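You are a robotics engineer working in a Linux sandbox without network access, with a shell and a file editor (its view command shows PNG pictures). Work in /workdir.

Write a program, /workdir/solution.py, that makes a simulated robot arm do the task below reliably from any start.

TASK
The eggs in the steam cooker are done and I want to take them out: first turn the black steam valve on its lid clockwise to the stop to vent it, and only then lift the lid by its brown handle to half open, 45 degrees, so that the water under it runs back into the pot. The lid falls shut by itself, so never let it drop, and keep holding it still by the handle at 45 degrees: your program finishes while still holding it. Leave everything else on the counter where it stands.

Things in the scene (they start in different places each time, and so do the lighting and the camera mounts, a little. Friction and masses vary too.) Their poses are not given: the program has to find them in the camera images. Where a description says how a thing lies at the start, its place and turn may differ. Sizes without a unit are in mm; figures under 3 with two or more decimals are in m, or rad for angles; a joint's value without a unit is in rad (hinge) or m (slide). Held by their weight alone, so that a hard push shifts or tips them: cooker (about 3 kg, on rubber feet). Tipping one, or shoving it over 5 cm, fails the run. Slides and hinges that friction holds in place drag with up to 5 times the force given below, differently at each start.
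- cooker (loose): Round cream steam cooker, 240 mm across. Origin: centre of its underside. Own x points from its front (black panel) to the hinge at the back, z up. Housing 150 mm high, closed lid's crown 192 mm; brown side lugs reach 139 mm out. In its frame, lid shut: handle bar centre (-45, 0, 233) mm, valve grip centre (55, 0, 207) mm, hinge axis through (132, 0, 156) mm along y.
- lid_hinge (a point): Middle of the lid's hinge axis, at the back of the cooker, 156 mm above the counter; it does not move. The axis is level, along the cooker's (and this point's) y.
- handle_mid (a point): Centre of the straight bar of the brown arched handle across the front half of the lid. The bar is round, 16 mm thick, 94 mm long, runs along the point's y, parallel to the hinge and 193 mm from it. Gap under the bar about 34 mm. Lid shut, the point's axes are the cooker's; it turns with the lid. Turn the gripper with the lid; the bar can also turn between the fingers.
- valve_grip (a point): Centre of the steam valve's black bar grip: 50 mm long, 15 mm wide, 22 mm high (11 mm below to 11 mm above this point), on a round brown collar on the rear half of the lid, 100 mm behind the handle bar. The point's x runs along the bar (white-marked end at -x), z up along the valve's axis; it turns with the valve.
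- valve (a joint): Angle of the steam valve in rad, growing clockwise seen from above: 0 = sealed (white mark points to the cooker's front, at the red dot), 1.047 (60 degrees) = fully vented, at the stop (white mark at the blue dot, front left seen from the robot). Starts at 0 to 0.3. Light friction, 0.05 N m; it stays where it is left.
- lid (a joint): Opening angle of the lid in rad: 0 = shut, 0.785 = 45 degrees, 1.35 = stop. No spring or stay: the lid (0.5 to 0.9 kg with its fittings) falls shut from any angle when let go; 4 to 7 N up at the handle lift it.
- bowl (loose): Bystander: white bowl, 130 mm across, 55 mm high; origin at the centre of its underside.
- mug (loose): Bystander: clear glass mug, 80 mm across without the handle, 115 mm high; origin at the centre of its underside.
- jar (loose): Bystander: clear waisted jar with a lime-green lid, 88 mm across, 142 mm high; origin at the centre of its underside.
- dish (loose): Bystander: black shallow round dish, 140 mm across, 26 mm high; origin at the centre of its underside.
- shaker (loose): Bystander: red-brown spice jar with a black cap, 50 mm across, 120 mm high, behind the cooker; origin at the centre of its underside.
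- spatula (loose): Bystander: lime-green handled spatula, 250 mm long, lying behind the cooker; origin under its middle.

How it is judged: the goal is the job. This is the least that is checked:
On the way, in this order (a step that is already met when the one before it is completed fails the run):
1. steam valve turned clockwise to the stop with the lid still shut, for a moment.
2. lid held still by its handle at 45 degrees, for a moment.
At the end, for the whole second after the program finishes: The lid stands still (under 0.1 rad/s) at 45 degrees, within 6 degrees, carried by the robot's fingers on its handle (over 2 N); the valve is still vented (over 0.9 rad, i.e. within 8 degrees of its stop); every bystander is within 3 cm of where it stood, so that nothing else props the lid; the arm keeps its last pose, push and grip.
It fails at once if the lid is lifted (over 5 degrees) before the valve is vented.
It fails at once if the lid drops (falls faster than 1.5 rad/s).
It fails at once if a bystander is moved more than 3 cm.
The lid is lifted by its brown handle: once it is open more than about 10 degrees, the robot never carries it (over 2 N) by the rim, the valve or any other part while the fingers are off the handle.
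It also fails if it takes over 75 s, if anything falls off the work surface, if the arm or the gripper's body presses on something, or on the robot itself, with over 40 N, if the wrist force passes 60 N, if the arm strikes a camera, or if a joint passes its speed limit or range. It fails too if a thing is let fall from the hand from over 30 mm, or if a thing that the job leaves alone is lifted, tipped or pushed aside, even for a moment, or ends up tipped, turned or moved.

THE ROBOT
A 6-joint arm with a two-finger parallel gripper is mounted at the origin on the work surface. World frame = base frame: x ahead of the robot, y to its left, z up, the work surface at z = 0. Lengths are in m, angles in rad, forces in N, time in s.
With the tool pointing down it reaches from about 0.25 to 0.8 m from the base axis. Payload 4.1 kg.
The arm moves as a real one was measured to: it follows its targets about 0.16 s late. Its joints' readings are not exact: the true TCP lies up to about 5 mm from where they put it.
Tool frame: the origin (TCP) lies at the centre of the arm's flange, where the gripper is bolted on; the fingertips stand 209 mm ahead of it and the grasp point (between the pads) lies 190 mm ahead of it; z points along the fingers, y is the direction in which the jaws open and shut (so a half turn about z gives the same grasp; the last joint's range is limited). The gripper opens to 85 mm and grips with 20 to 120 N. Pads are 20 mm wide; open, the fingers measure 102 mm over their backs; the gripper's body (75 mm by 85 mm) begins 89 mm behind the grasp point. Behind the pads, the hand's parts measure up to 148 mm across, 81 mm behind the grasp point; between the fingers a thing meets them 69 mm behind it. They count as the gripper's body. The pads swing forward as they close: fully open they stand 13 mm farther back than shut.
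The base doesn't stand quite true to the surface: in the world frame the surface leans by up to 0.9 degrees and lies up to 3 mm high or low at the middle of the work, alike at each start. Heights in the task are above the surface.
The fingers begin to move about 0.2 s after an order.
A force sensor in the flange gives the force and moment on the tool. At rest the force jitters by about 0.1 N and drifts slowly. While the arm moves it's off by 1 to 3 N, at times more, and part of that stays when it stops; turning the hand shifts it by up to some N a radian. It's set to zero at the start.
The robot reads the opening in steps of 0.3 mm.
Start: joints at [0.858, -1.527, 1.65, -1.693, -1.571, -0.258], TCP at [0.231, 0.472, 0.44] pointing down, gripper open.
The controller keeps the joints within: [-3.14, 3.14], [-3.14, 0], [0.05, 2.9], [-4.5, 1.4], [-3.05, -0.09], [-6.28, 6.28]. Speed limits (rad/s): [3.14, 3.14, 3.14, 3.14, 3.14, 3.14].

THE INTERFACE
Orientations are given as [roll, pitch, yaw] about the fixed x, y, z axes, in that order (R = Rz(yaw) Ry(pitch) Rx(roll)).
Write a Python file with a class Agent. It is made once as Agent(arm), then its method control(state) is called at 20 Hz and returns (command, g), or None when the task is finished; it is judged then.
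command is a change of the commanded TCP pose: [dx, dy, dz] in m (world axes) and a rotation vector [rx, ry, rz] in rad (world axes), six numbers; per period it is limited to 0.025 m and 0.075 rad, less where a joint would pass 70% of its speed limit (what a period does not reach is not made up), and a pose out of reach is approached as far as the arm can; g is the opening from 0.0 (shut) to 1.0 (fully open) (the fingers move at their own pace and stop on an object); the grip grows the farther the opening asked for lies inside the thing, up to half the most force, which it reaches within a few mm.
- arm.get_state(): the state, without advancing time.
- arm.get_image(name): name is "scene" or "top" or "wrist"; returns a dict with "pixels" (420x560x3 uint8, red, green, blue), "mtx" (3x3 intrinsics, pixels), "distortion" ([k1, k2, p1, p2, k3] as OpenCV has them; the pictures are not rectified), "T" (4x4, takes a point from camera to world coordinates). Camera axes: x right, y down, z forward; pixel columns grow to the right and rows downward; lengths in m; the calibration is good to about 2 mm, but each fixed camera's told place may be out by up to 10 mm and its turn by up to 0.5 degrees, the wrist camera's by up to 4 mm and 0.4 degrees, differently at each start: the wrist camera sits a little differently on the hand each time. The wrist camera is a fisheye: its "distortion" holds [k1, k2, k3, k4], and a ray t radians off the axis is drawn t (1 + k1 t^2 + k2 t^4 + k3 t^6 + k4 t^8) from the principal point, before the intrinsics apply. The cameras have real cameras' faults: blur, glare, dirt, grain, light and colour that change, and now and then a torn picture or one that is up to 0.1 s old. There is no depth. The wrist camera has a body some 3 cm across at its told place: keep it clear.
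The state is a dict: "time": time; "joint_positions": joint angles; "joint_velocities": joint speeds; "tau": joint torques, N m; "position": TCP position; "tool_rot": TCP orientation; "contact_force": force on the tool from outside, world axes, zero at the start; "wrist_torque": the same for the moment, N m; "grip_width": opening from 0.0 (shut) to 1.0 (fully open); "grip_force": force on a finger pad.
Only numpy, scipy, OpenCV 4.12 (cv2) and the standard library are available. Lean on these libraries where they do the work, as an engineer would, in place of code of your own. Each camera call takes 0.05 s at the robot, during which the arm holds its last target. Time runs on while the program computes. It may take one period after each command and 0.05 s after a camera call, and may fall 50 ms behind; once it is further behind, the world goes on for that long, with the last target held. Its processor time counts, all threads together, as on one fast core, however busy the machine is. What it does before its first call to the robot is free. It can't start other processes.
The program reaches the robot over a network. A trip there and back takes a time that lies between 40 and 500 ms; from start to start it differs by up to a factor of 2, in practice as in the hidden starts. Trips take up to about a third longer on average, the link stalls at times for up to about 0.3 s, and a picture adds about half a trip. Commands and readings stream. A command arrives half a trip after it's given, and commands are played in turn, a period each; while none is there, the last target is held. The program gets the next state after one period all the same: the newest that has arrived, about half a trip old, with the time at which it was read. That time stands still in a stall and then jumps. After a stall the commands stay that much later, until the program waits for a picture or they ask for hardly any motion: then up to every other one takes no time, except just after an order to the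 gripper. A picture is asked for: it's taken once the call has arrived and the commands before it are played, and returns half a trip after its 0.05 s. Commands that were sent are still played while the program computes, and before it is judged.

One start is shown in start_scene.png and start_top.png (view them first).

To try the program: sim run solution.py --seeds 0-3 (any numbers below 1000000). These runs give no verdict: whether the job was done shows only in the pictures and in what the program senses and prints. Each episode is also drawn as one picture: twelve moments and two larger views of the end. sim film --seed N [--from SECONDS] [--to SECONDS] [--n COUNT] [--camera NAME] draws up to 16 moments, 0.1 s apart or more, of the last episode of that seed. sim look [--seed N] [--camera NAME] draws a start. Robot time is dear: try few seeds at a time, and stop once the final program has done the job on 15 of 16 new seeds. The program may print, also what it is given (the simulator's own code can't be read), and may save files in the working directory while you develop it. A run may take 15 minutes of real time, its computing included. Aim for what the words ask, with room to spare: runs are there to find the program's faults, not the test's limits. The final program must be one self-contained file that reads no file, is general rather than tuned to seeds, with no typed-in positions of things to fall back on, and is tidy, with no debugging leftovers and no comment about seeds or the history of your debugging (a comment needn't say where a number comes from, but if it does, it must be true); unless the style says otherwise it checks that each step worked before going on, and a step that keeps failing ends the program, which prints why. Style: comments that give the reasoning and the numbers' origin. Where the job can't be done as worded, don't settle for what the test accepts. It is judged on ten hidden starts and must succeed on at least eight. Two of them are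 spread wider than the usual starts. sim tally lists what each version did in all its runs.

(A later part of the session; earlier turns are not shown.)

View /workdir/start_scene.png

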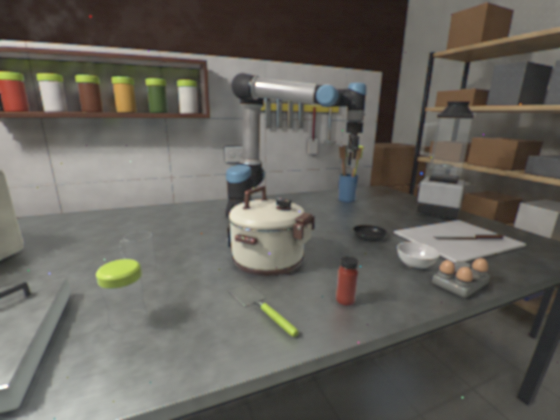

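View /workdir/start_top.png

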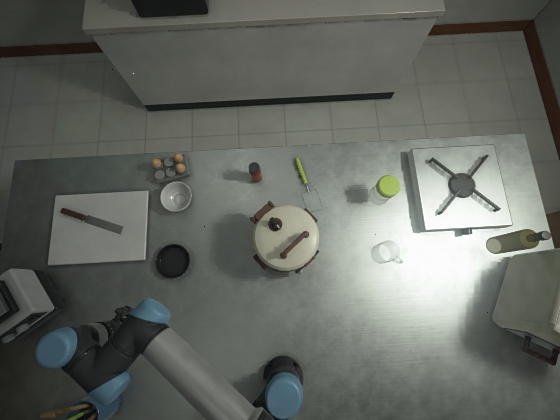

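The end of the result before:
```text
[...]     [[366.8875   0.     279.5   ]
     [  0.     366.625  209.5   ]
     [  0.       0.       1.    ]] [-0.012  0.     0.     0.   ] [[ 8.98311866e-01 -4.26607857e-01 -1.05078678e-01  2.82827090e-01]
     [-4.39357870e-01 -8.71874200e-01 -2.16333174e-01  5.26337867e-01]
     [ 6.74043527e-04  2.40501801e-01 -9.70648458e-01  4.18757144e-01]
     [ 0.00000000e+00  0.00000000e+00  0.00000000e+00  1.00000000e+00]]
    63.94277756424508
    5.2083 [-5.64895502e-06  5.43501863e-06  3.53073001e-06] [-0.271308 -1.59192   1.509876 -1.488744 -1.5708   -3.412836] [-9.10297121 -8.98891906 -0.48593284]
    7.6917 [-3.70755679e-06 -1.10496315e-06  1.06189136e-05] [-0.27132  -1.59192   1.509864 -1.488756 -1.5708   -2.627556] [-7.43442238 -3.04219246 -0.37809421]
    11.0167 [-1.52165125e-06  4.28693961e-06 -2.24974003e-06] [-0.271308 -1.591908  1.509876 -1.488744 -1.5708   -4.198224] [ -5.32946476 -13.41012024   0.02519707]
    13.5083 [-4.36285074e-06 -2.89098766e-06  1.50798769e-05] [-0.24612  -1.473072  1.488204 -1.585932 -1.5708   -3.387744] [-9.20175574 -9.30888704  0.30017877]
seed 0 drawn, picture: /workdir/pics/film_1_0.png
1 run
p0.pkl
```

```bash
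cd /workdir; python3 -c "
import cv2,numpy as np,pickle
im,log=pickle.load(open('data/p0.pkl','rb'))
for d in im: print(d['name'],d['st']['time'],d['st']['grip_width'])
im=[d['pixels'][...,::-1] for d in im[1:]]
cv2.imwrite('m.png',np.vstack([np.hstack(im[i:i+3]) for i in (0,3,6)]))
cv2.imwrite('m2.png',cv2.resize(im[5],None,fx=3,fy=3,interpolation=cv2.INTER_CUBIC))
for s in log[::6]: print(s['time'],s['position'].round(4),s['contact_force'].round(1),s['grip_width'],s['grip_force'])
"
```

View /workdir/m.png

View /workdir/m2.png

```text
top 0.2417 1.001030444964871
scene 0.5667 1.001030444964871
wrist 0.9417 1.001030444964871
wrist 5.6 1.001030444964871
wrist 8.05 1.001030444964871
wrist 11.4 1.001030444964871
wrist 13.8917 1.001030444964871
wrist 15.525 0.3982201405152224
wrist 17.15 0.0
scene 17.4917 0.0
0.0 [0.2306 0.4716 0.4397] [0. 0. 0.] 1.001030444964871 0.0
1.2333 [0.2307 0.4716 0.4397] [-0.1 -0.1 -0.3] 1.001030444964871 0.0
1.5167 [0.2344 0.465  0.4408] [-0.5  1.1 -0.2] 1.001030444964871 0.0
1.8333 [0.2466 0.4439 0.4444] [-1.4  1.  -0.4] 1.001030444964871 0.0
2.1167 [0.2659 0.4103 0.4501] [-3.1  0.5  0.3] 1.001030444964871 0.0
2.4333 [0.2947 0.3603 0.4587] [-3.7  0.6 -0.8] 1.001030444964871 0.0
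2.7333 [0.3264 0.3049 0.4681] [-4.9  0.1 -1.5] 1.001030444964871 0.0
3.0417 [0.3614 0.2438 0.4785] [-7.2 -1.4  0.9] 1.001030444964871 0.0
3.3417 [0.3957 0.1838 0.4888] [-8.2 -4.2 -0.6] 1.001030444964871 0.0
3.6417 [0.4281 0.1268 0.4985] [-9.6 -5.2 -1.6] 1.001030444964871 0.0
3.9333 [0.456  0.0778 0.5068] [-10.   -6.   -1.1] 1.001030444964871 0.0
4.2417 [0.4795 0.0363 0.5139] [-8.8 -8.7  0.7] 1.001030444964871 0.0
4.5417 [0.4944 0.0099 0.5183] [-8.7 -8.3 -0.2] 1.001030444964871 0.0
4.8083 [0.4995 0.0008 0.5198] [-9.2 -9.4 -0.3] 1.001030444964871 0.0
5.125 [0.5  0.   0.52] [-9.5 -9.  -0.4] 1.001030444964871 0.0
5.8083 [0.5  0.   0.52] [-9.  -8.6 -0.5] 1.001030444964871 0.0
6.1083 [0.5  0.   0.52] [-9.1 -8.4 -0.2] 1.001030444964871 0.0
6.3917 [0.5  0.   0.52] [-9.1 -8.  -0.1] 1.001030444964871 0.0
6.7083 [0.5  0.   0.52] [-8.5 -5.3  0.1] 1.001030444964871 0.0
7.0083 [0.5  0.   0.52] [-8.7 -4.3 -0.1] 1.001030444964871 0.0
7.3 [0.5  0.   0.52] [-7.9 -3.2 -0.4] 1.001030444964871 0.0
7.5667 [ 0.5  -0.    0.52] [-7.8 -3.4 -0.2] 1.001030444964871 0.0
8.25 [0.5  0.   0.52] [-7.8 -3.4 -0.1] 1.001030444964871 0.0
8.5417 [ 0.5  -0.    0.52] [-7.9 -3.2 -0.2] 1.001030444964871 0.0
8.825 [ 0.5  -0.    0.52] [-8.8 -4.  -0.8] 1.001030444964871 0.0
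9.1417 [0.5  0.   0.52] [-8.7 -5.9  0.4] 1.001030444964871 0.0
9.425 [0.5  0.   0.52] [-9.4 -8.3  0.5] 1.001030444964871 0.0
9.7333 [0.5  0.   0.52] [ -8.1 -10.6  -0.3] 1.001030444964871 0.0
10.0333 [0.5  0.   0.52] [ -7.1 -11.1  -1. ] 1.001030444964871 0.0
10.325 [0.5  0.   0.52] [ -5.8 -13.1   0.3] 1.001030444964871 0.0
10.6333 [0.5  0.   0.52] [ -5.3 -13.6   0.2] 1.001030444964871 0.0
10.9333 [0.5  0.   0.52] [ -5.2 -13.5   0. ] 1.001030444964871 0.0
11.575 [0.5  0.   0.52] [ -5.5 -13.5   0.2] 1.001030444964871 0.0
11.9083 [0.5023 0.     0.5182] [ -5.2 -13.6   0.6] 1.001030444964871 0.0
12.2 [0.5119 0.     0.5106] [ -6.6 -13.2   1.1] 1.001030444964871 0.0
12.4833 [ 0.5271 -0.      0.4984] [ -7.7 -10.9   0.8] 1.001030444964871 0.0
12.8 [ 0.543  -0.      0.4856] [-8.7 -9.5  0. ] 1.001030444964871 0.0
13.1083 [ 0.5496 -0.      0.4803] [-8.6 -8.9  0.1] 1.001030444964871 0.0
13.4167 [0.55 0.   0.48] [-9.3 -9.3  0.2] 1.001030444964871 0.0
14.0917 [ 0.55 -0.    0.48] [-9.2 -9.4  0.1] 1.001030444964871 0.0
14.3917 [0.55 0.   0.48] [-9.3 -9.2  0. ] 0.8147072599531615 0.0
14.6917 [ 0.55 -0.    0.48] [-9.3 -9.3  0.3] 0.40187353629976574 0.0
14.9917 [0.55 0.   0.48] [-8.9 -9.3  0.3] 0.3982201405152224 0.0
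15.6417 [0.55 0.   0.48] [-9.3 -9.5  0.2] 0.3982201405152224 0.0
15.9417 [0.55 0.   0.48] [-9.3 -9.2  0.2] 0.38360655737704913 0.0
16.225 [0.55 0.   0.48] [-9.2 -9.3  0.1] 0.0 0.0
16.5083 [0.55 0.   0.48] [-9.4 -9.3  0.2] 0.0 0.0
16.8333 [0.55 0.   0.48] [-9.4 -9.3  0.1] 0.0 0.0
```

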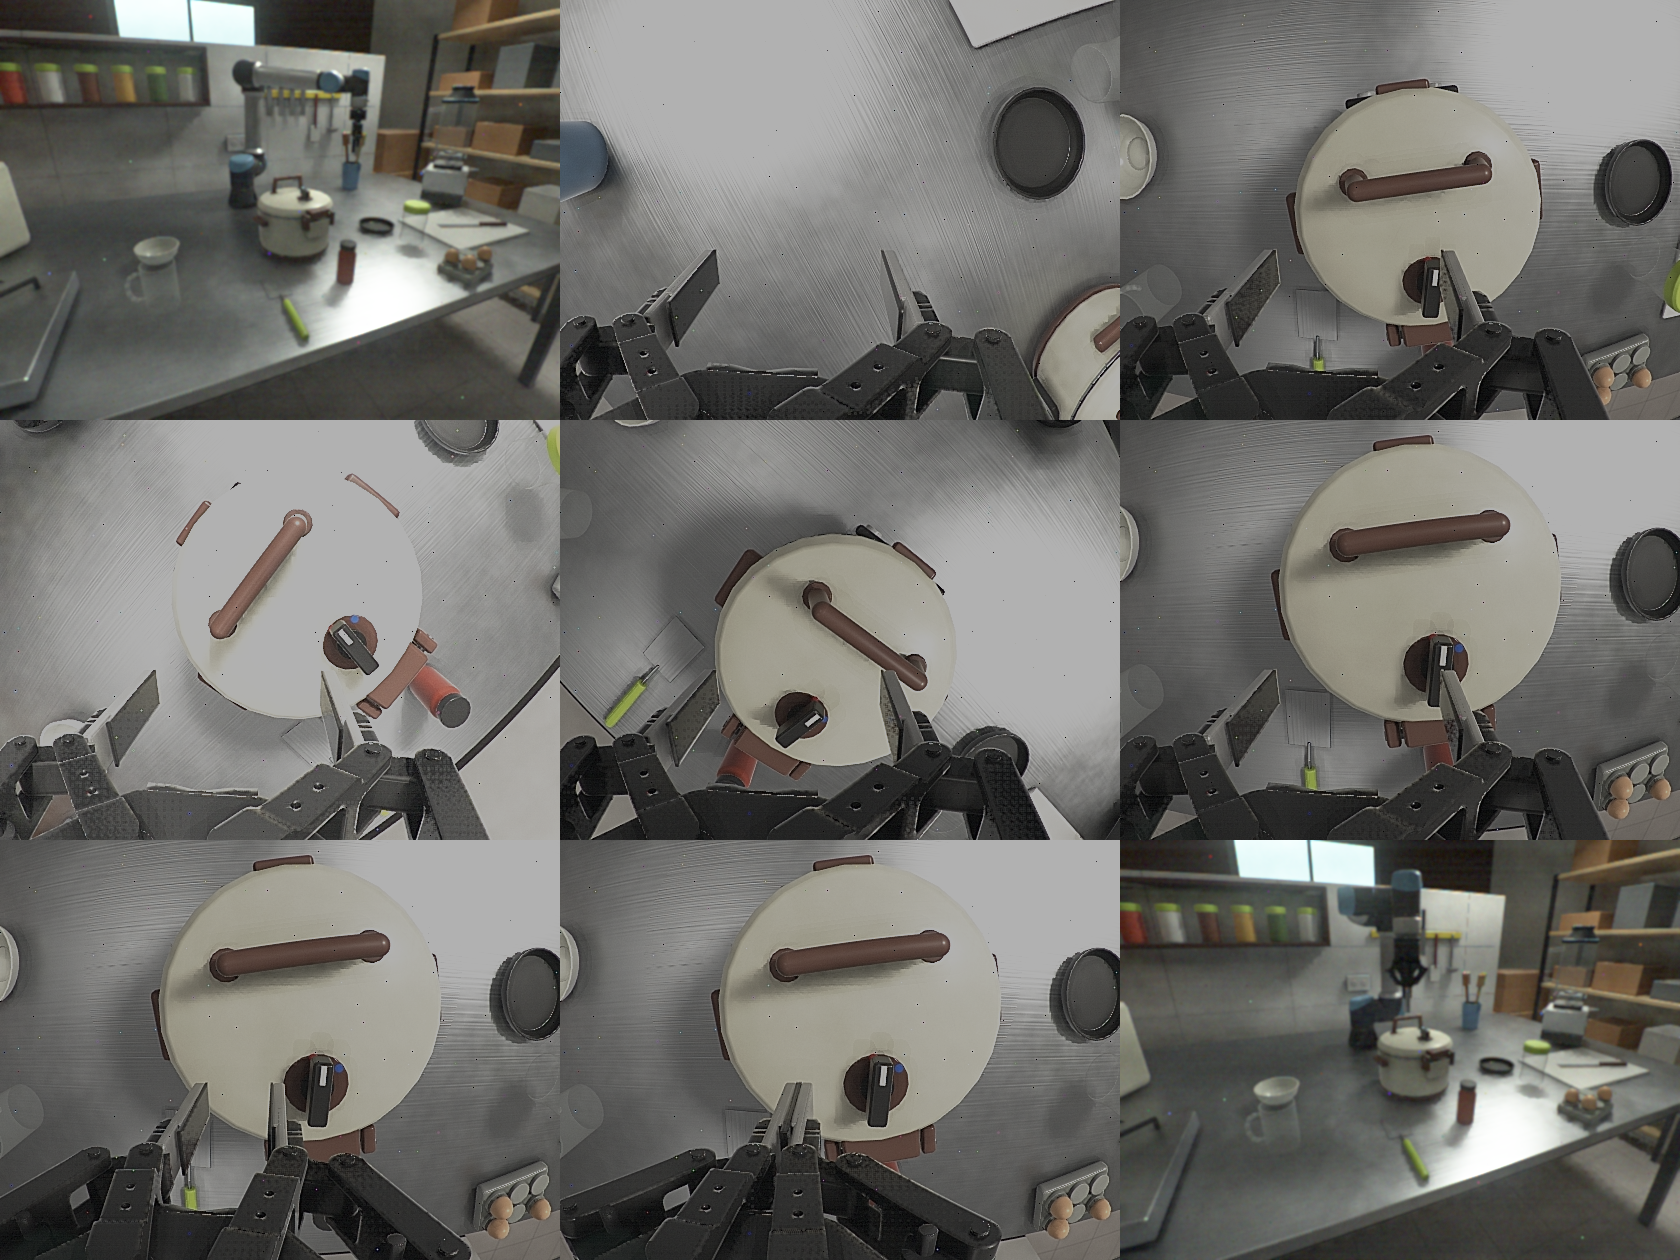

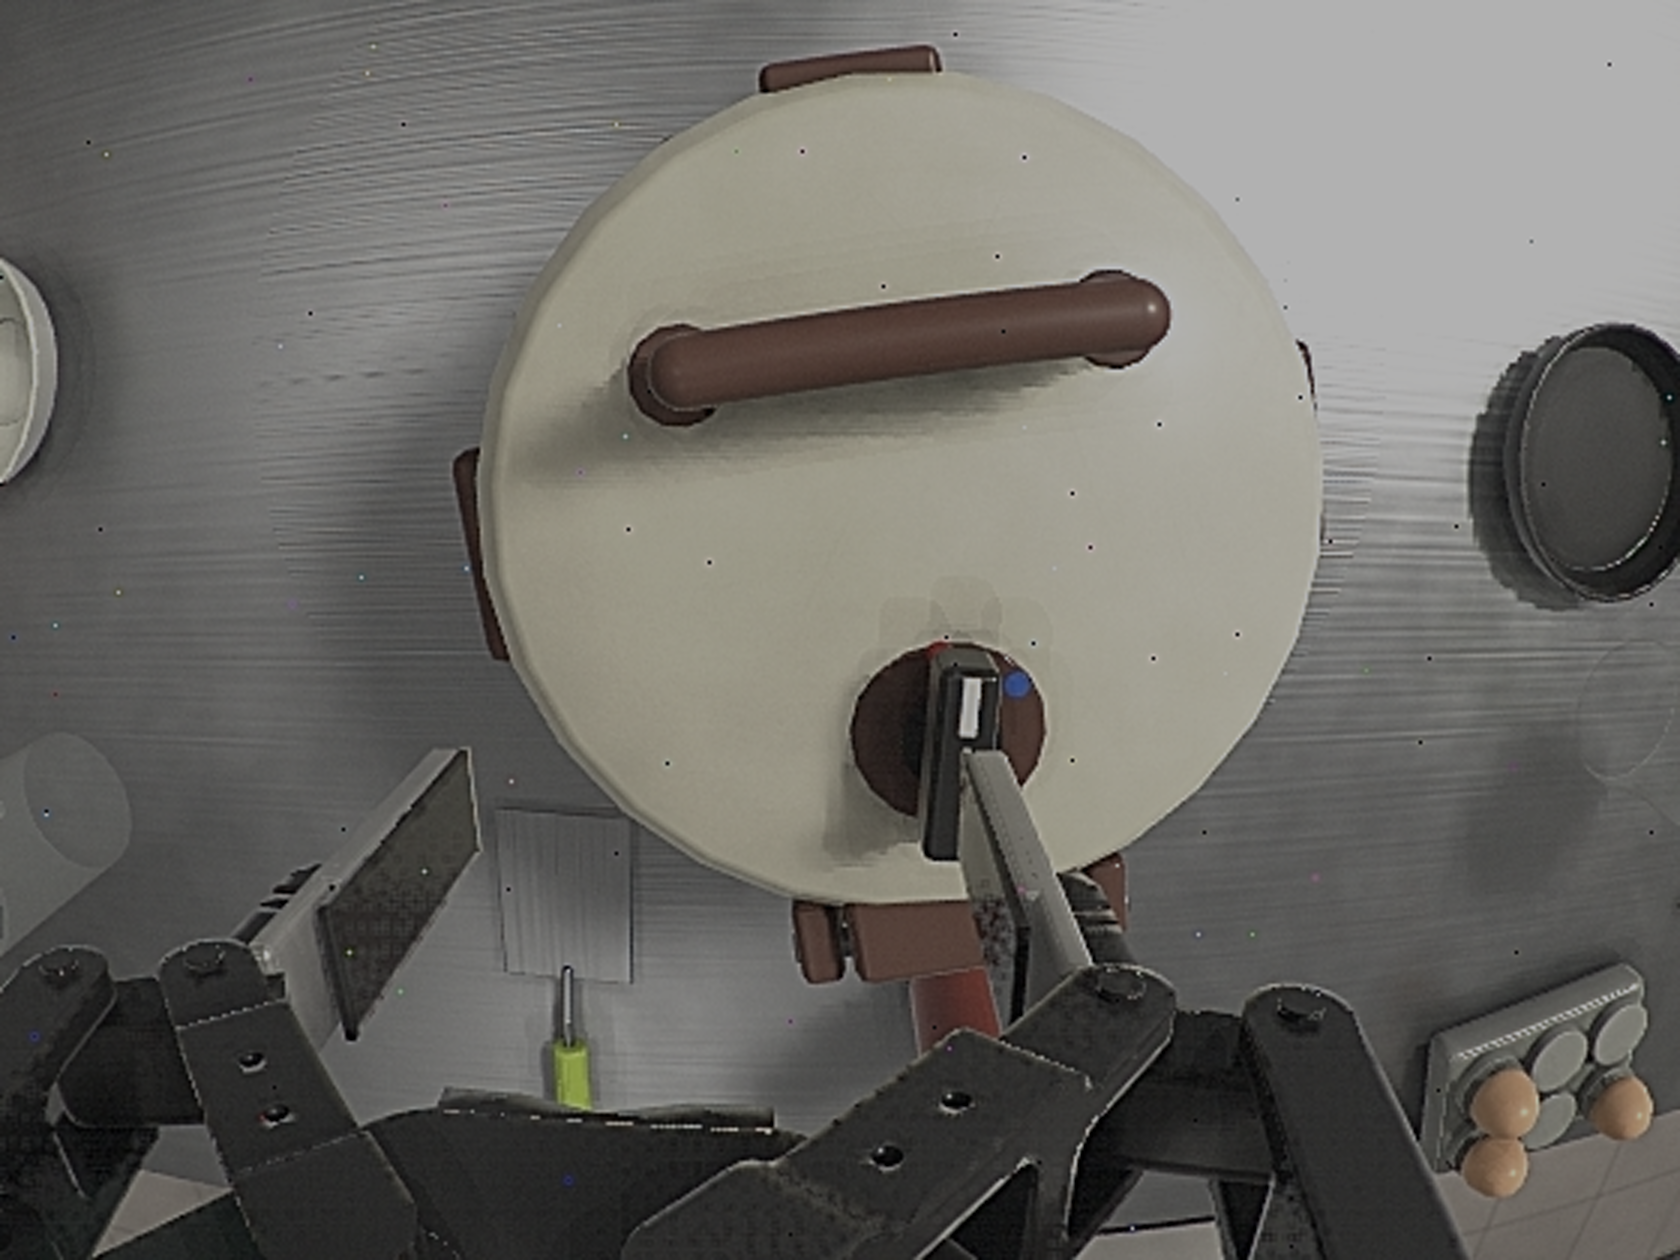

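```bash
cd /workdir; python3 -c "
import cv2,numpy as np,pickle
im,log=pickle.load(open('data/p0.pkl','rb'))
im=[d['pixels'][...,::-1] for d in im]
c=lambda i,x,y,w=100,f=5:cv2.resize(im[i][y:y+w,x:x+w],None,fx=f,fy=f,interpolation=cv2.INTER_CUBIC)
cv2.imwrite('m2.png',np.vstack([np.hstack([c(4,300,175),c(5,195,250),c(8,265,200)]),np.hstack([c(4,200,70,125,4)[:500],c(5,240,150,125,4),c(3,210,110,166,3).repeat([1]*496+[2,2],0).repeat([1]*496+[2,2],1)])]))
"
```

View /workdir/m2.png

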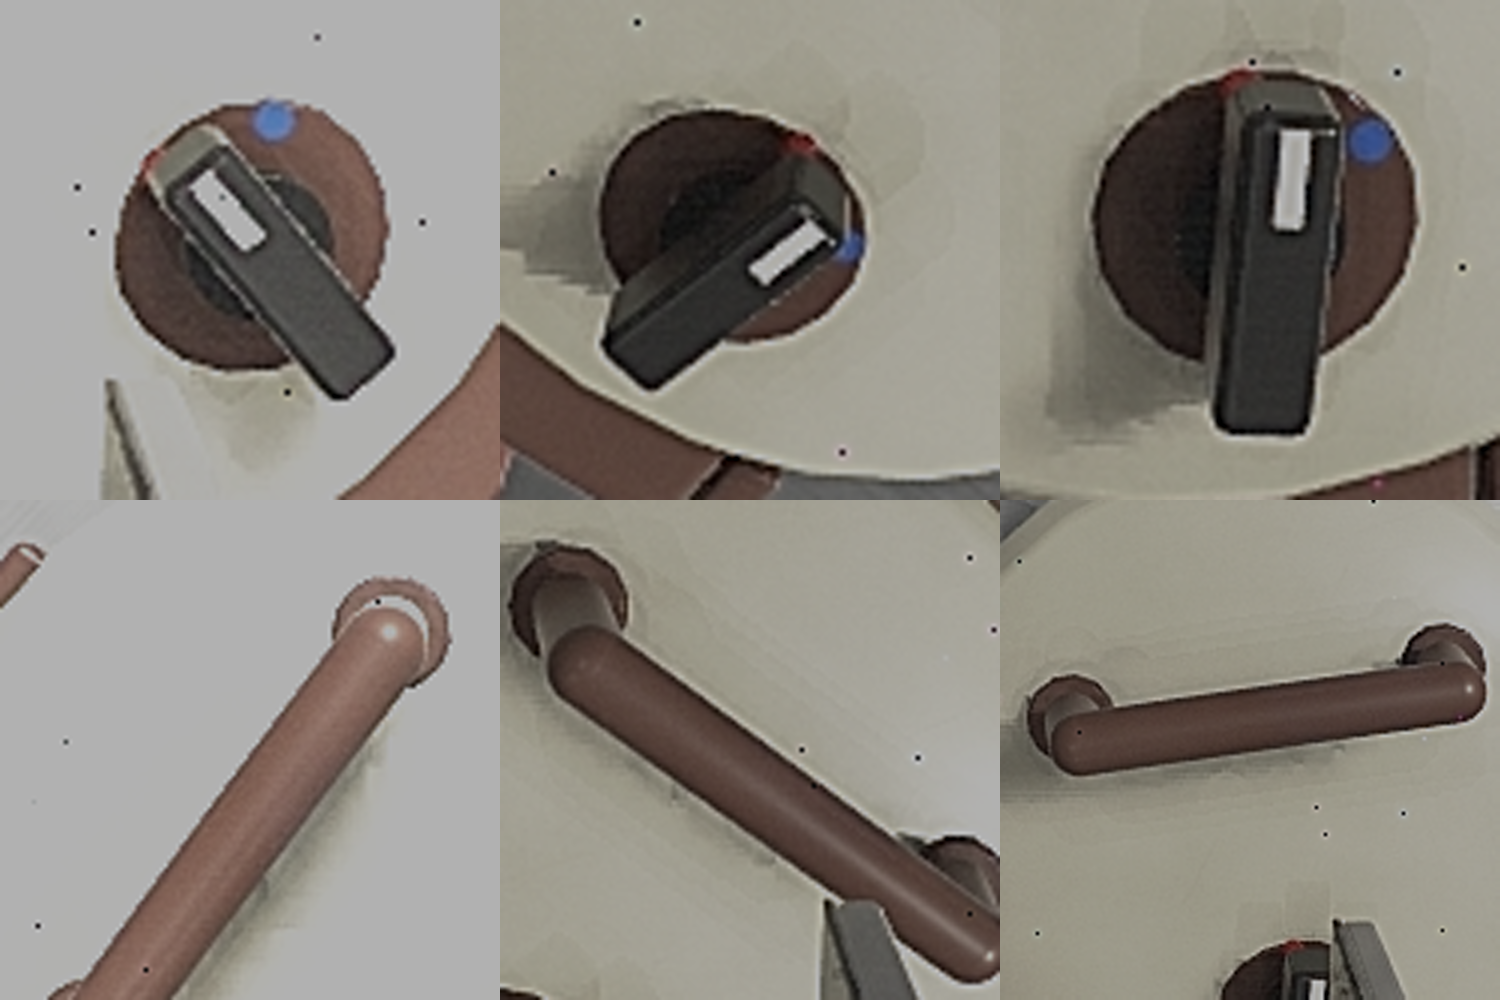

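```bash
cd /workdir; cat > vis.py <<'E'
import cv2
import numpy as np
from scipy.optimize import least_squares
from scipy.spatial.transform import Rotation as Rot

cv2.setNumThreads(1)

# ---- The cooker in its own frame, lid shut (m, rad), from the task's description.
HINGE = np.array([0.132, 0.0, 0.156])
HANDLE = np.array([-0.045, 0.0, 0.233])
BAR_RADIUS, BAR_HALF = 0.008, 0.047
VALVE = np.array([0.055, 0.0, 0.207])
GRIP_HALF = np.array([0.025, 0.0075, 0.011])
VALVE_STOP = 1.047
LID_GOAL = np.radians(45)
# Not in the description: measured by fitting this model to wrist pictures.
FOOT_Y, FOOT_Z, FOOT_RADIUS = 0.052, 0.190, 0.013
COLLAR_Z, COLLAR_RADIUS = 0.192, 0.026
MARK_X, MARK_HALF = -0.015, np.array([0.008, 0.0025, 0.0])
MARK_Z = 0.2185


def about(axis, angle):
    return Rot.from_euler(axis, angle)


def ring(centre, radius):
    a = np.linspace(0, 2 * np.pi, 24, endpoint=False)
    return centre + radius * np.c_[np.cos(a), np.sin(a), 0 * a]


def ball(centre, radius):
    return np.vstack([ring(centre + [0, 0, radius * np.sin(e)], radius * np.cos(e))
                      for e in np.radians(np.arange(-75, 76, 15))])


def box(centre, half):
    return centre + half * np.array([[x, y, z] for x in (-1, 1) for y in (-1, 1) for z in (-1, 1)])


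def lid_parts():
    """The fittings as convex point sets: name -> points, valve at angle 0."""
    ends = [HANDLE + [0, s * BAR_HALF, 0] for s in (-1, 1)]
    feet = [np.array([HANDLE[0], s * FOOT_Y, FOOT_Z]) for s in (-1, 1)]
    parts = {"bar": np.vstack([ball(e, BAR_RADIUS) for e in ends]),
             "collar": ring(np.array([VALVE[0], 0, COLLAR_Z]), COLLAR_RADIUS),
             "grip": box(VALVE, GRIP_HALF),
             "mark": box(np.array([VALVE[0] + MARK_X, 0, MARK_Z]), MARK_HALF)}
    for i in (0, 1):
        parts[f"leg{i}"] = np.vstack([ring(ends[i], BAR_RADIUS), ring(feet[i], BAR_RADIUS)])
        parts[f"foot{i}"] = ring(feet[i], FOOT_RADIUS)
    return parts


PARTS = lid_parts()
ON_VALVE = ("grip", "mark")

# ---- The estimate is one vector: cooker position, its lean and turn, valve and lid angle, and
# the wrist camera's mounting error (shift and turn, camera axes).
POS, LEAN, YAW, VALVE_ANGLE, LID_ANGLE, CAM_SHIFT, CAM_TURN = (
    slice(0, 3), slice(3, 5), 5, 6, 7, slice(8, 11), slice(11, 14))


def cooker_rot(est):
    return Rot.from_rotvec([*est[LEAN], 0]) * about("z", est[YAW])


def to_world(est, points, on_valve=False):
    """Points of the shut lid, with the valve at 0, to where the estimate puts them."""
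    points = np.atleast_2d(points)
    turned = about("z", -est[VALVE_ANGLE]).apply(points - VALVE) + VALVE
    points = np.where(np.reshape(on_valve, (-1, 1)), turned, points)
    points = about("y", est[LID_ANGLE]).apply(points - HINGE) + HINGE
    return cooker_rot(est).apply(points) + est[POS]


class View:
    """One picture with its camera model."""

    def __init__(self, shot, fisheye):
        self.mtx, self.pose = np.array(shot["mtx"], float), np.array(shot["T"], float)
        self.dist, self.fisheye = np.array(shot["distortion"], float), fisheye
        # Brown and black are darkest against cream in green; the median removes dead pixels.
        green = np.ascontiguousarray(shot["pixels"][..., 1])
        self.grey = cv2.medianBlur(green, 3).astype(np.float32)

    def to_camera(self, world, est=None):
        local = (world - self.pose[:3, 3]) @ self.pose[:3, :3]
        if est is None:
            return local
        return Rot.from_rotvec(est[CAM_TURN]).apply(local - est[CAM_SHIFT], inverse=True)

    def pixels(self, local):
        flat = local[:, :2] / local[:, 2:]
        if self.fisheye:
            return cv2.fisheye.distortPoints(flat[None], self.mtx, self.dist)[0]
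        return cv2.projectPoints(local, np.zeros(3), np.zeros(3), self.mtx, self.dist)[0][:, 0]

    def sample(self, px):
        px = px.astype(np.float32)
        return cv2.remap(self.grey, px[..., 0], px[..., 1], cv2.INTER_LINEAR,
                         borderMode=cv2.BORDER_REPLICATE)


def search_lid(view, centre, reach, cell, yaws):
    """Match "dark handle and valve on a bright disc" over place and turn.

    The picture is redrawn as a map of the level plane through the valve grip, `reach` about
    `centre`. Returns the correlation and the estimate."""
    height, disc_radius = VALVE[2], 0.100  # the disc stays inside the rim, which glare can erase
    half = int(disc_radius / cell)
    steps = np.arange(-int(reach / cell) - half, int(reach / cell) + half + 1) * cell
    gx, gy = np.meshgrid(centre[0] + steps, centre[1] + steps)
    plane = np.c_[gx.ravel(), gy.ravel(), np.full(gx.size, height)]
    px = view.pixels(view.to_camera(plane)).reshape(*gx.shape, 2)
    plan = np.log(view.sample(px) + 20)  # log: shadow and light scale the picture
    plan -= plan.mean()
    disc = cv2.circle(np.zeros((2 * half + 1,) * 2, np.float32), (half, half), half, 1, -1)
    area = disc.sum()
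    total, squares = (cv2.matchTemplate(m, disc, cv2.TM_CCORR) for m in (plan, plan * plan))
    # The floor under the variance keeps blank counter from scoring on its grain.
    spread = np.sqrt(np.maximum(squares - total ** 2 / area, 0) + area * 0.05 ** 2)
    eye = view.pose[:3, 3]
    best = (-1.0, None)
    for yaw in yaws:
        est = np.zeros(14)
        est[:2], est[YAW] = centre, yaw
        pattern = np.zeros(disc.shape, np.uint8)
        for name, points in PARTS.items():
            ray = to_world(est, points) - eye
            flat = (eye + ray * (height - eye[2]) / ray[:, 2:])[:, :2]
            hull = cv2.convexHull(np.int32(((flat - centre) / cell + half) * 16))
            cv2.fillConvexPoly(pattern, hull, 255, cv2.LINE_8, 4)
        pattern = -cv2.GaussianBlur(pattern.astype(np.float32), (0, 0), 0.8) * disc
        pattern = (pattern - pattern.sum() / area) * disc
        score = cv2.matchTemplate(plan, pattern / np.linalg.norm(pattern), cv2.TM_CCORR) / spread
        _, peak, _, (col, row) = cv2.minMaxLoc(score)
        if peak > best[0]:
            est[:2] = gx[row + half, col + half], gy[row + half, col + half]
            best = (peak, est)
    return best


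def search_valve(views, est):
    """The valve angle at which the white mark stands out most from the black beside it."""
    along = np.linspace(-1, 1, 7)[:, None] * [MARK_HALF[0] * 0.8, 0, 0] + PARTS["mark"].mean(0)
    lines = np.vstack([along + [0, y, 0] for y in (0, -0.005, 0.005)])
    angles = np.arange(-0.15, VALVE_STOP + 0.15, 0.02)
    trial, scores = est.copy(), []
    for trial[VALVE_ANGLE] in angles:
        world = to_world(trial, lines, True)
        grey = np.array([v.sample(v.pixels(v.to_camera(world, est)).reshape(3, -1, 2)) for v in views])
        scores.append(np.mean(grey[:, 0] - grey[:, 1:].max(1)))
    return angles[np.argmax(scores)], max(scores)


def outline(view, est, names):
    """Model points on the visible outline of the named parts, with their pixel normals."""
    hulls = {}
    for name, points in PARTS.items():
        local = view.to_camera(to_world(est, points, name in ON_VALVE), est)
        flat = np.float32(local[:, :2] / local[:, 2:] * view.mtx[0, 0])  # lines stay straight
        corners = cv2.convexHull(flat, returnPoints=False)[:, 0]
        hulls[name] = (flat[corners], points[corners])
    found = []
    for name in names:
        flat, points = (np.vstack([a, a[:1]]) for a in hulls[name])
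        arc = np.r_[0, np.cumsum(np.linalg.norm(np.diff(flat, axis=0), axis=1))]
        at = np.arange(1, arc[-1] - 0.5, 2.5)
        walk = lambda values, s: np.stack([np.interp(s, arc, c) for c in values.T], 1)
        # The mark lies on top of everything; other outlines count only against the bare lid.
        others = [] if name == "mark" else [h[0] for n, h in hulls.items() if n != name]
        at = at[[all(cv2.pointPolygonTest(h, tuple(p), True) < -1.5 for h in others)
                 for p in walk(flat, at)]]
        if len(at) == 0:
            continue
        px, ahead = (view.pixels(view.to_camera(to_world(est, walk(points, s), name in ON_VALVE), est))
                     for s in (at, at + 0.3))
        tangent = (ahead - px) / np.linalg.norm(ahead - px, axis=1, keepdims=True)
        normal = np.c_[tangent[:, 1], -tangent[:, 0]] * (-1 if name == "mark" else 1)  # to the light
        found.append((walk(points, at), np.full(len(at), name in ON_VALVE), px, normal))
    return [np.concatenate(column) for column in zip(*found)]


def find_edges(view, est, names, reach):
    """Pair each outline point with the sharpest dark-to-light step within `reach` pixels."""
    points, on_valve, px, normal = outline(view, est, names)
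    offsets = np.arange(-reach - 1, reach + 1.01, 0.5)
    profile = view.sample(px[:, None] + offsets[:, None] * normal[:, None])
    slope = cv2.GaussianBlur(profile, (7, 1), 1.2)
    slope = slope[:, 2:] - slope[:, :-2]
    peak = slope[:, 1:-1].argmax(1) + 1
    before, top, after = (slope[np.arange(len(px)), peak + k] for k in (-1, 0, 1))
    shift = offsets[peak + 1] + 0.25 * (after - before) / np.maximum(2 * top - before - after, 1e-3)
    good = (top > 5) & (top >= np.maximum(before, after))  # 5 grey levels a pixel: above grain
    edges = px + shift[:, None] * normal
    return points[good], on_valve[good], edges[good], normal[good], len(px)


def edge_errors(view, est, match):
    points, on_valve, edges, normal, _ = match
    px = view.pixels(view.to_camera(to_world(est, points, on_valve), est))
    return np.sum((px - edges) * normal, 1)


def refine(views, est, prior, sigma, names, reaches):
    """Fit the model's outline to the edges in all views. Entries with sigma 0 stay fixed.

    Returns the estimate and, per view, the share of the outline that lies on an edge."""
    est, free = est.copy(), sigma > 0
    for reach in reaches:
        matches = [find_edges(v, est, names, reach) for v in views]
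        scale = max(0.7, reach / 4)

        def residuals(values):
            est[free] = values
            e = np.concatenate([edge_errors(v, est, m) for v, m in zip(views, matches)])
            # Cauchy loss on the edges alone, so that shadows and glints don't pull. Neighbouring
            # points err alike, so each counts as if good to 2 pixels only.
            e = np.sign(e) * scale * np.sqrt(np.log1p((e / scale) ** 2))
            return np.r_[e / 2.0, (values - prior[free]) / sigma[free]]

        est[free] = least_squares(residuals, est[free], x_scale=sigma[free], max_nfev=6, ftol=1e-3).x
    return est, np.array([np.sum(np.abs(edge_errors(v, est, m)) < 1.5) / m[-1]
                          for v, m in zip(views, matches)])
E
cat > dbg.py <<'E'
import numpy as np,cv2
def draw(V,shot,view,est,f=3,w=260):
    im=cv2.resize(shot['pixels'][...,::-1],None,fx=f,fy=f,interpolation=cv2.INTER_CUBIC)
    p,o,px,n=V.outline(view,est,list(V.PARTS))
    for q in px: cv2.circle(im,tuple(np.int32(np.round((q+.5)*f-.5))),1,(0,255,0),-1)
    c=np.int32((px.min(0)+px.max(0))/2*f); h=w*f//2
    im=cv2.copyMakeBorder(im,h,h,h,h,0)
    return im[c[1]:c[1]+2*h,c[0]:c[0]+2*h]
E
cat > t1.py <<'E'
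import pickle,time,vis as V,dbg,numpy as np,cv2
np.set_printoptions(precision=4,suppress=True,linewidth=150)
im,log=pickle.load(open('data/p0.pkl','rb'))
t=time.time(); s,e=V.search_lid(V.View(im[0],False),np.array([.52,0]),.3,.004,np.radians(np.arange(-180,180,6)));print(s,e,time.time()-t)
sh=[im[i] for i in (3,4,5,8)];vs=[V.View(d,True) for d in sh]
t=time.time(); s,e=V.search_lid(vs[3],e[:2],.04,.002,e[5]+np.radians(np.arange(-20,21,2)));print(s,e,time.time()-t)
sig=np.array([.02,.02,.004,.008,.008,.1,0,0]+[.0025]*3+[.004]*3);pr=e.copy()
e,q=V.refine(vs,e,pr,sig,['bar','collar'],[10,6,3]);print(e,q,time.time()-t)
e[6],c=V.search_valve(vs,e);print(e[6],c);sig[6]=1;pr[6]=e[6]
e,q=V.refine(vs,e,pr,sig,['bar','collar','mark','grip'],[3,2]);print(e,q,time.time()-t)
o=[dbg.draw(V,d,v,e) for d,v in zip(sh,vs)]
cv2.imwrite('m.png',np.vstack([np.hstack(o[:2]),np.hstack(o[2:])]))
E
python3 t1.py
```

View /workdir/m.png

```text
0.837952196598053 [0.52   0.036  0.     0.     0.     0.1047 0.     0.     0.     0.     0.     0.     0.     0.    ] 0.28786587715148926
0.8123188614845276 [0.518  0.042  0.     0.     0.     0.1396 0.     0.     0.     0.     0.     0.     0.     0.    ] 0.288362979888916
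[ 0.5163  0.0428 -0.0014 -0.0015 -0.0018  0.1419  0.      0.     -0.0002 -0.0005 -0.0007  0.0045 -0.0003  0.0004] [0.8099 0.8986 0.9104 0.9325] 0.6659224033355713
0.20999999999999983 109.13839
[ 0.5148  0.0422 -0.0019 -0.0059  0.0031  0.1419  0.2236  0.     -0.0006 -0.0006 -0.0009  0.0051  0.0012  0.0003] [0.8068 0.8971 0.8631 0.867 ] 0.9005782604217529
```

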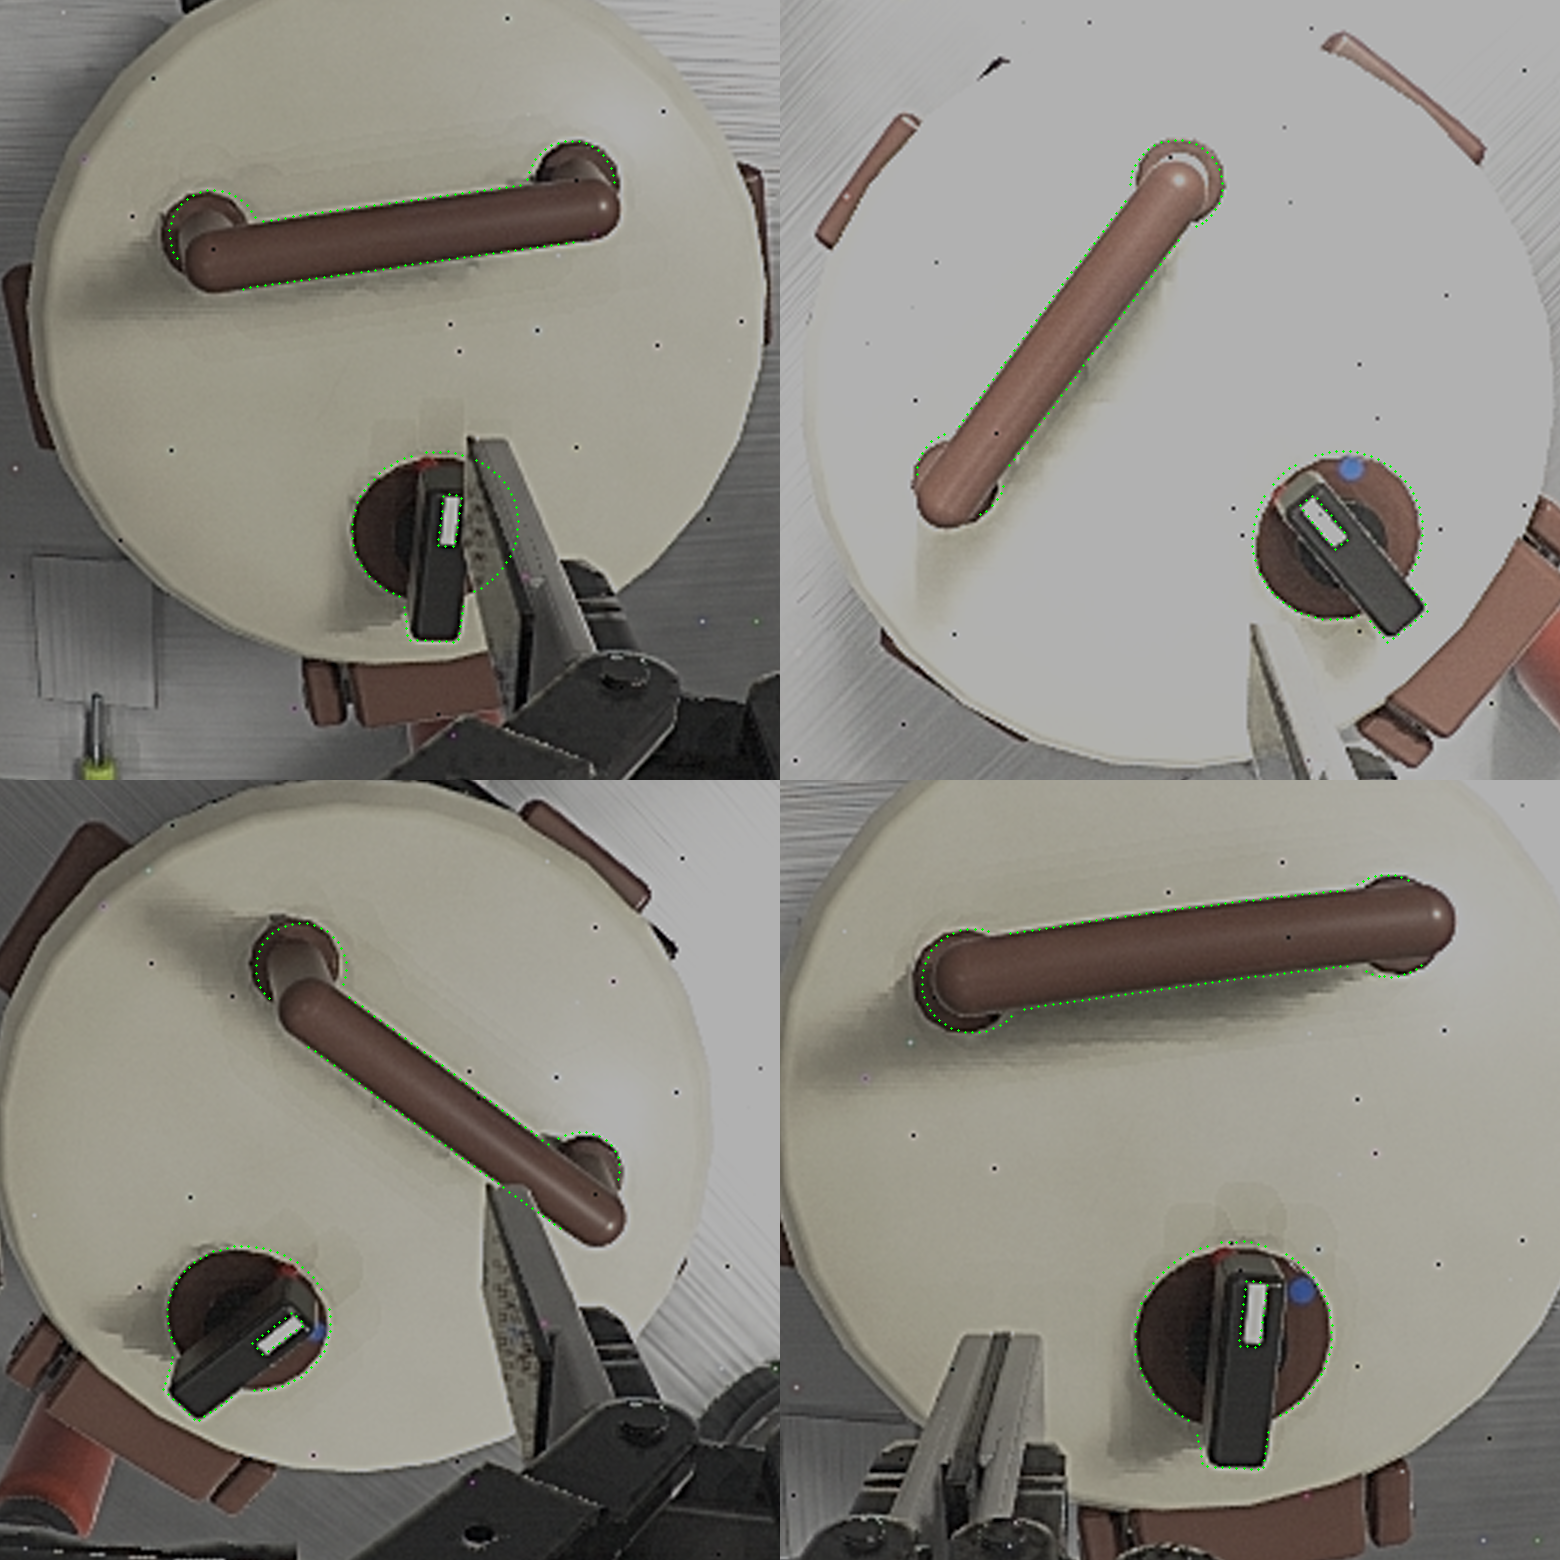

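```bash
cd /workdir; python3 - <<'E'
s=open('vis.py').read()
s=s.replace("np.vstack([ring(ends[i], BAR_RADIUS), ring(feet[i], BAR_RADIUS)])","np.vstack([ring(ends[i], BAR_RADIUS / 2), ring(feet[i], BAR_RADIUS)])")
open('vis.py','w').write(s)
E
cat > probe2.py <<'E'

import pickle,os
CAM=np.array([0.072,0.023,0.021])
def hand(est,yaw,tilt=(0,0)):
    return cooker_rot(est)*Rot.from_rotvec(np.radians([*tilt,0]))*about('z',np.radians(yaw))*about('x',np.pi)
class Agent:
    def __init__(s, arm):
        s.arm=arm; s.g=1.0; s.gen=s.run(); s.log=[]; s.im=[]
    def control(s, st):
        s.st=st; s.log.append(st)
        return next(s.gen,None)
    def move(s,p,R):
        p=np.array(p); dp=p-s.p; dr=(R*s.R.inv()).as_rotvec(); n=int(20*(0.4+max(np.linalg.norm(dp)/.25,np.linalg.norm(dr)/.9)))
        u=np.linspace(0,1,n+1); u=u*u*(3-2*u)
        for d in np.diff(u): yield np.r_[dp*d,dr*d],s.g
        s.p,s.R=p,R
        for i in range(60):
            yield np.zeros(6),s.g
            if np.linalg.norm(s.st['position']-p)<2e-4: break
    def snap(s,n):
        d=s.arm.get_image(n); d['name']=n; d['st']=s.arm.get_state(); d['cmd']=(s.p,s.R.as_matrix()); s.im.append(d); return View(d,n=='wrist')
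    def run(s):
        s.p=np.array(s.st['position']); s.R=Rot.from_euler('xyz',s.st['tool_rot'])
        c,e=search_lid(s.snap('top'),np.array([.52,0]),.3,.004,np.radians(np.arange(-180,180,6)))
        print(c,e[:6])
        for yaw,tilt in ((90,(0,0)),(90,(0,-25)),(135,(0,25)),(180,(25,0)),(180,(-25,0)),(180,(0,0))):
            R=hand(e,yaw,tilt)
            yield from s.move(to_world(e,[.01,0,.215])[0]-R.apply(CAM+[0,0,.27]),R); s.snap('wrist'); print(s.st['time'],s.st['joint_positions'].round(2),s.st['contact_force'].round(1),s.st['wrist_torque'].round(2))
        pickle.dump((s.im,s.log),open('data/s%d.pkl'%len(os.listdir('data')),'wb'))
E
cat vis.py probe2.py > p2.py; sim run p2.py --seeds 1,2,4 || sim run p2.py --seeds 2-4; ls data
```

```text
seed 1: ran (16.37 s, 0.22 s of it while the program computed)
  peaks (forces smoothed over 0.04 s; joint_speed as a share of its limit): {'wrist_N': 0.87, 'joint_speed': 0.37}
  printed:
    0.8887800574302673 [0.508 0.108 0.    0.    0.    0.   ]
    3.4583 [-0.2  -1.6   1.56 -1.52 -1.57 -1.77] [1.2 2.  0.2] [ 0.   -0.01 -0.01]
    5.3083 [-0.3  -2.    2.08 -2.07 -1.44 -1.85] [-0.1  2.5  2. ] [0.04 0.7  0.  ]
    7.95 [-0.13 -1.01  0.82 -0.95 -1.63 -2.47] [ 3.1  5.7 -2.3] [-0.03 -0.74 -0.08]
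    10.4 [-0.36 -1.36  1.37 -1.42 -1.17 -3.53] [-0.2  6.7  1.2] [-0.68  0.02 -0.08]
    12.6917 [ 0.19 -1.24  1.19 -1.42 -2.   -2.93] [-0.9 10.3 -1.5] [ 0.78 -0.02 -0.15]
    14.5833 [-0.08 -1.36  1.29 -1.5  -1.57 -3.22] [-1.2  9.2 -0.5] [ 0.04 -0.   -0.14]
seed 2: ran (17.71 s, 0.2 s of it while the program computed)
  peaks (forces smoothed over 0.04 s; joint_speed as a share of its limit): {'wrist_N': 0.95, 'joint_speed': 0.35}
  printed:
    0.887337863445282 [ 0.496 -0.024  0.     0.     0.     0.   ]
    3.95 [-0.47 -1.61  1.57 -1.52 -1.57 -2.04] [-0.   1.1  0.6] [-0.02 -0.01  0.02]
    6.0417 [-0.7  -2.01  2.06 -1.97 -1.29 -2.23] [0.2 0.8 0.9] [-0.04  0.71 -0.01]
    8.7583 [-0.32 -1.03  0.86 -0.98 -1.7  -2.65] [-0.4  1.7 -1.1] [-0.04 -0.72  0.03]
    11.4 [-0.57 -1.31  1.28 -1.3  -1.21 -3.75] [-1.3  1.7  0.8] [-0.74 -0.01  0.01]
    13.7917 [-0.02 -1.37  1.38 -1.59 -2.01 -3.17] [-1.1  2.1 -1.7] [ 0.68 -0.01  0.03]
    15.8583 [-0.31 -1.4   1.34 -1.51 -1.57 -3.46] [-1.9  2.9 -0.1] [-0.04 -0.01  0.04]
seed 4: ran (16.27 s, 0.23 s of it while the program computed)
  peaks (forces smoothed over 0.04 s; joint_speed as a share of its limit): {'wrist_N': 0.73, 'joint_speed': 0.37}
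  printed:
    0.8581661581993103 [ 0.58        0.          0.          0.          0.         -0.62831853]
    3.75 [-0.35 -1.52  1.47 -1.52 -1.57 -1.29] [0.4 1.4 0.2] [ 0.01 -0.02  0.  ]
    5.7 [-0.23 -1.82  1.96 -2.12 -1.74 -1.21] [-0.1  1.1 -0.9] [ 0.46  0.58 -0.01]
    8.2083 [-0.43 -0.96  0.75 -0.93 -1.49 -2.17] [ 2.9 -0.9 -1.1] [-0.46 -0.67  0.02]
    10.5917 [-0.59 -1.42  1.48 -1.65 -1.14 -3.1 ] [ 4.1 -1.9 -0.9] [-0.63  0.34 -0.09]
    12.8 [-0.09 -0.96  0.73 -1.1  -1.94 -2.56] [ 5.4 -0.7  0.6] [ 0.55 -0.59  0.06]
    14.5583 [-0.32 -1.25  1.15 -1.47 -1.57 -2.83] [ 5.3 -0.6  0.1] [-0.02 -0.16 -0.  ]
seed 1 drawn, picture: /workdir/pics/film_4_1.png
seed 2 drawn, picture: /workdir/pics/film_4_2.png
seed 4 drawn, picture: /workdir/pics/film_4_4.png
3 run
p0.pkl
s1.pkl
s2.pkl
s3.pkl
```

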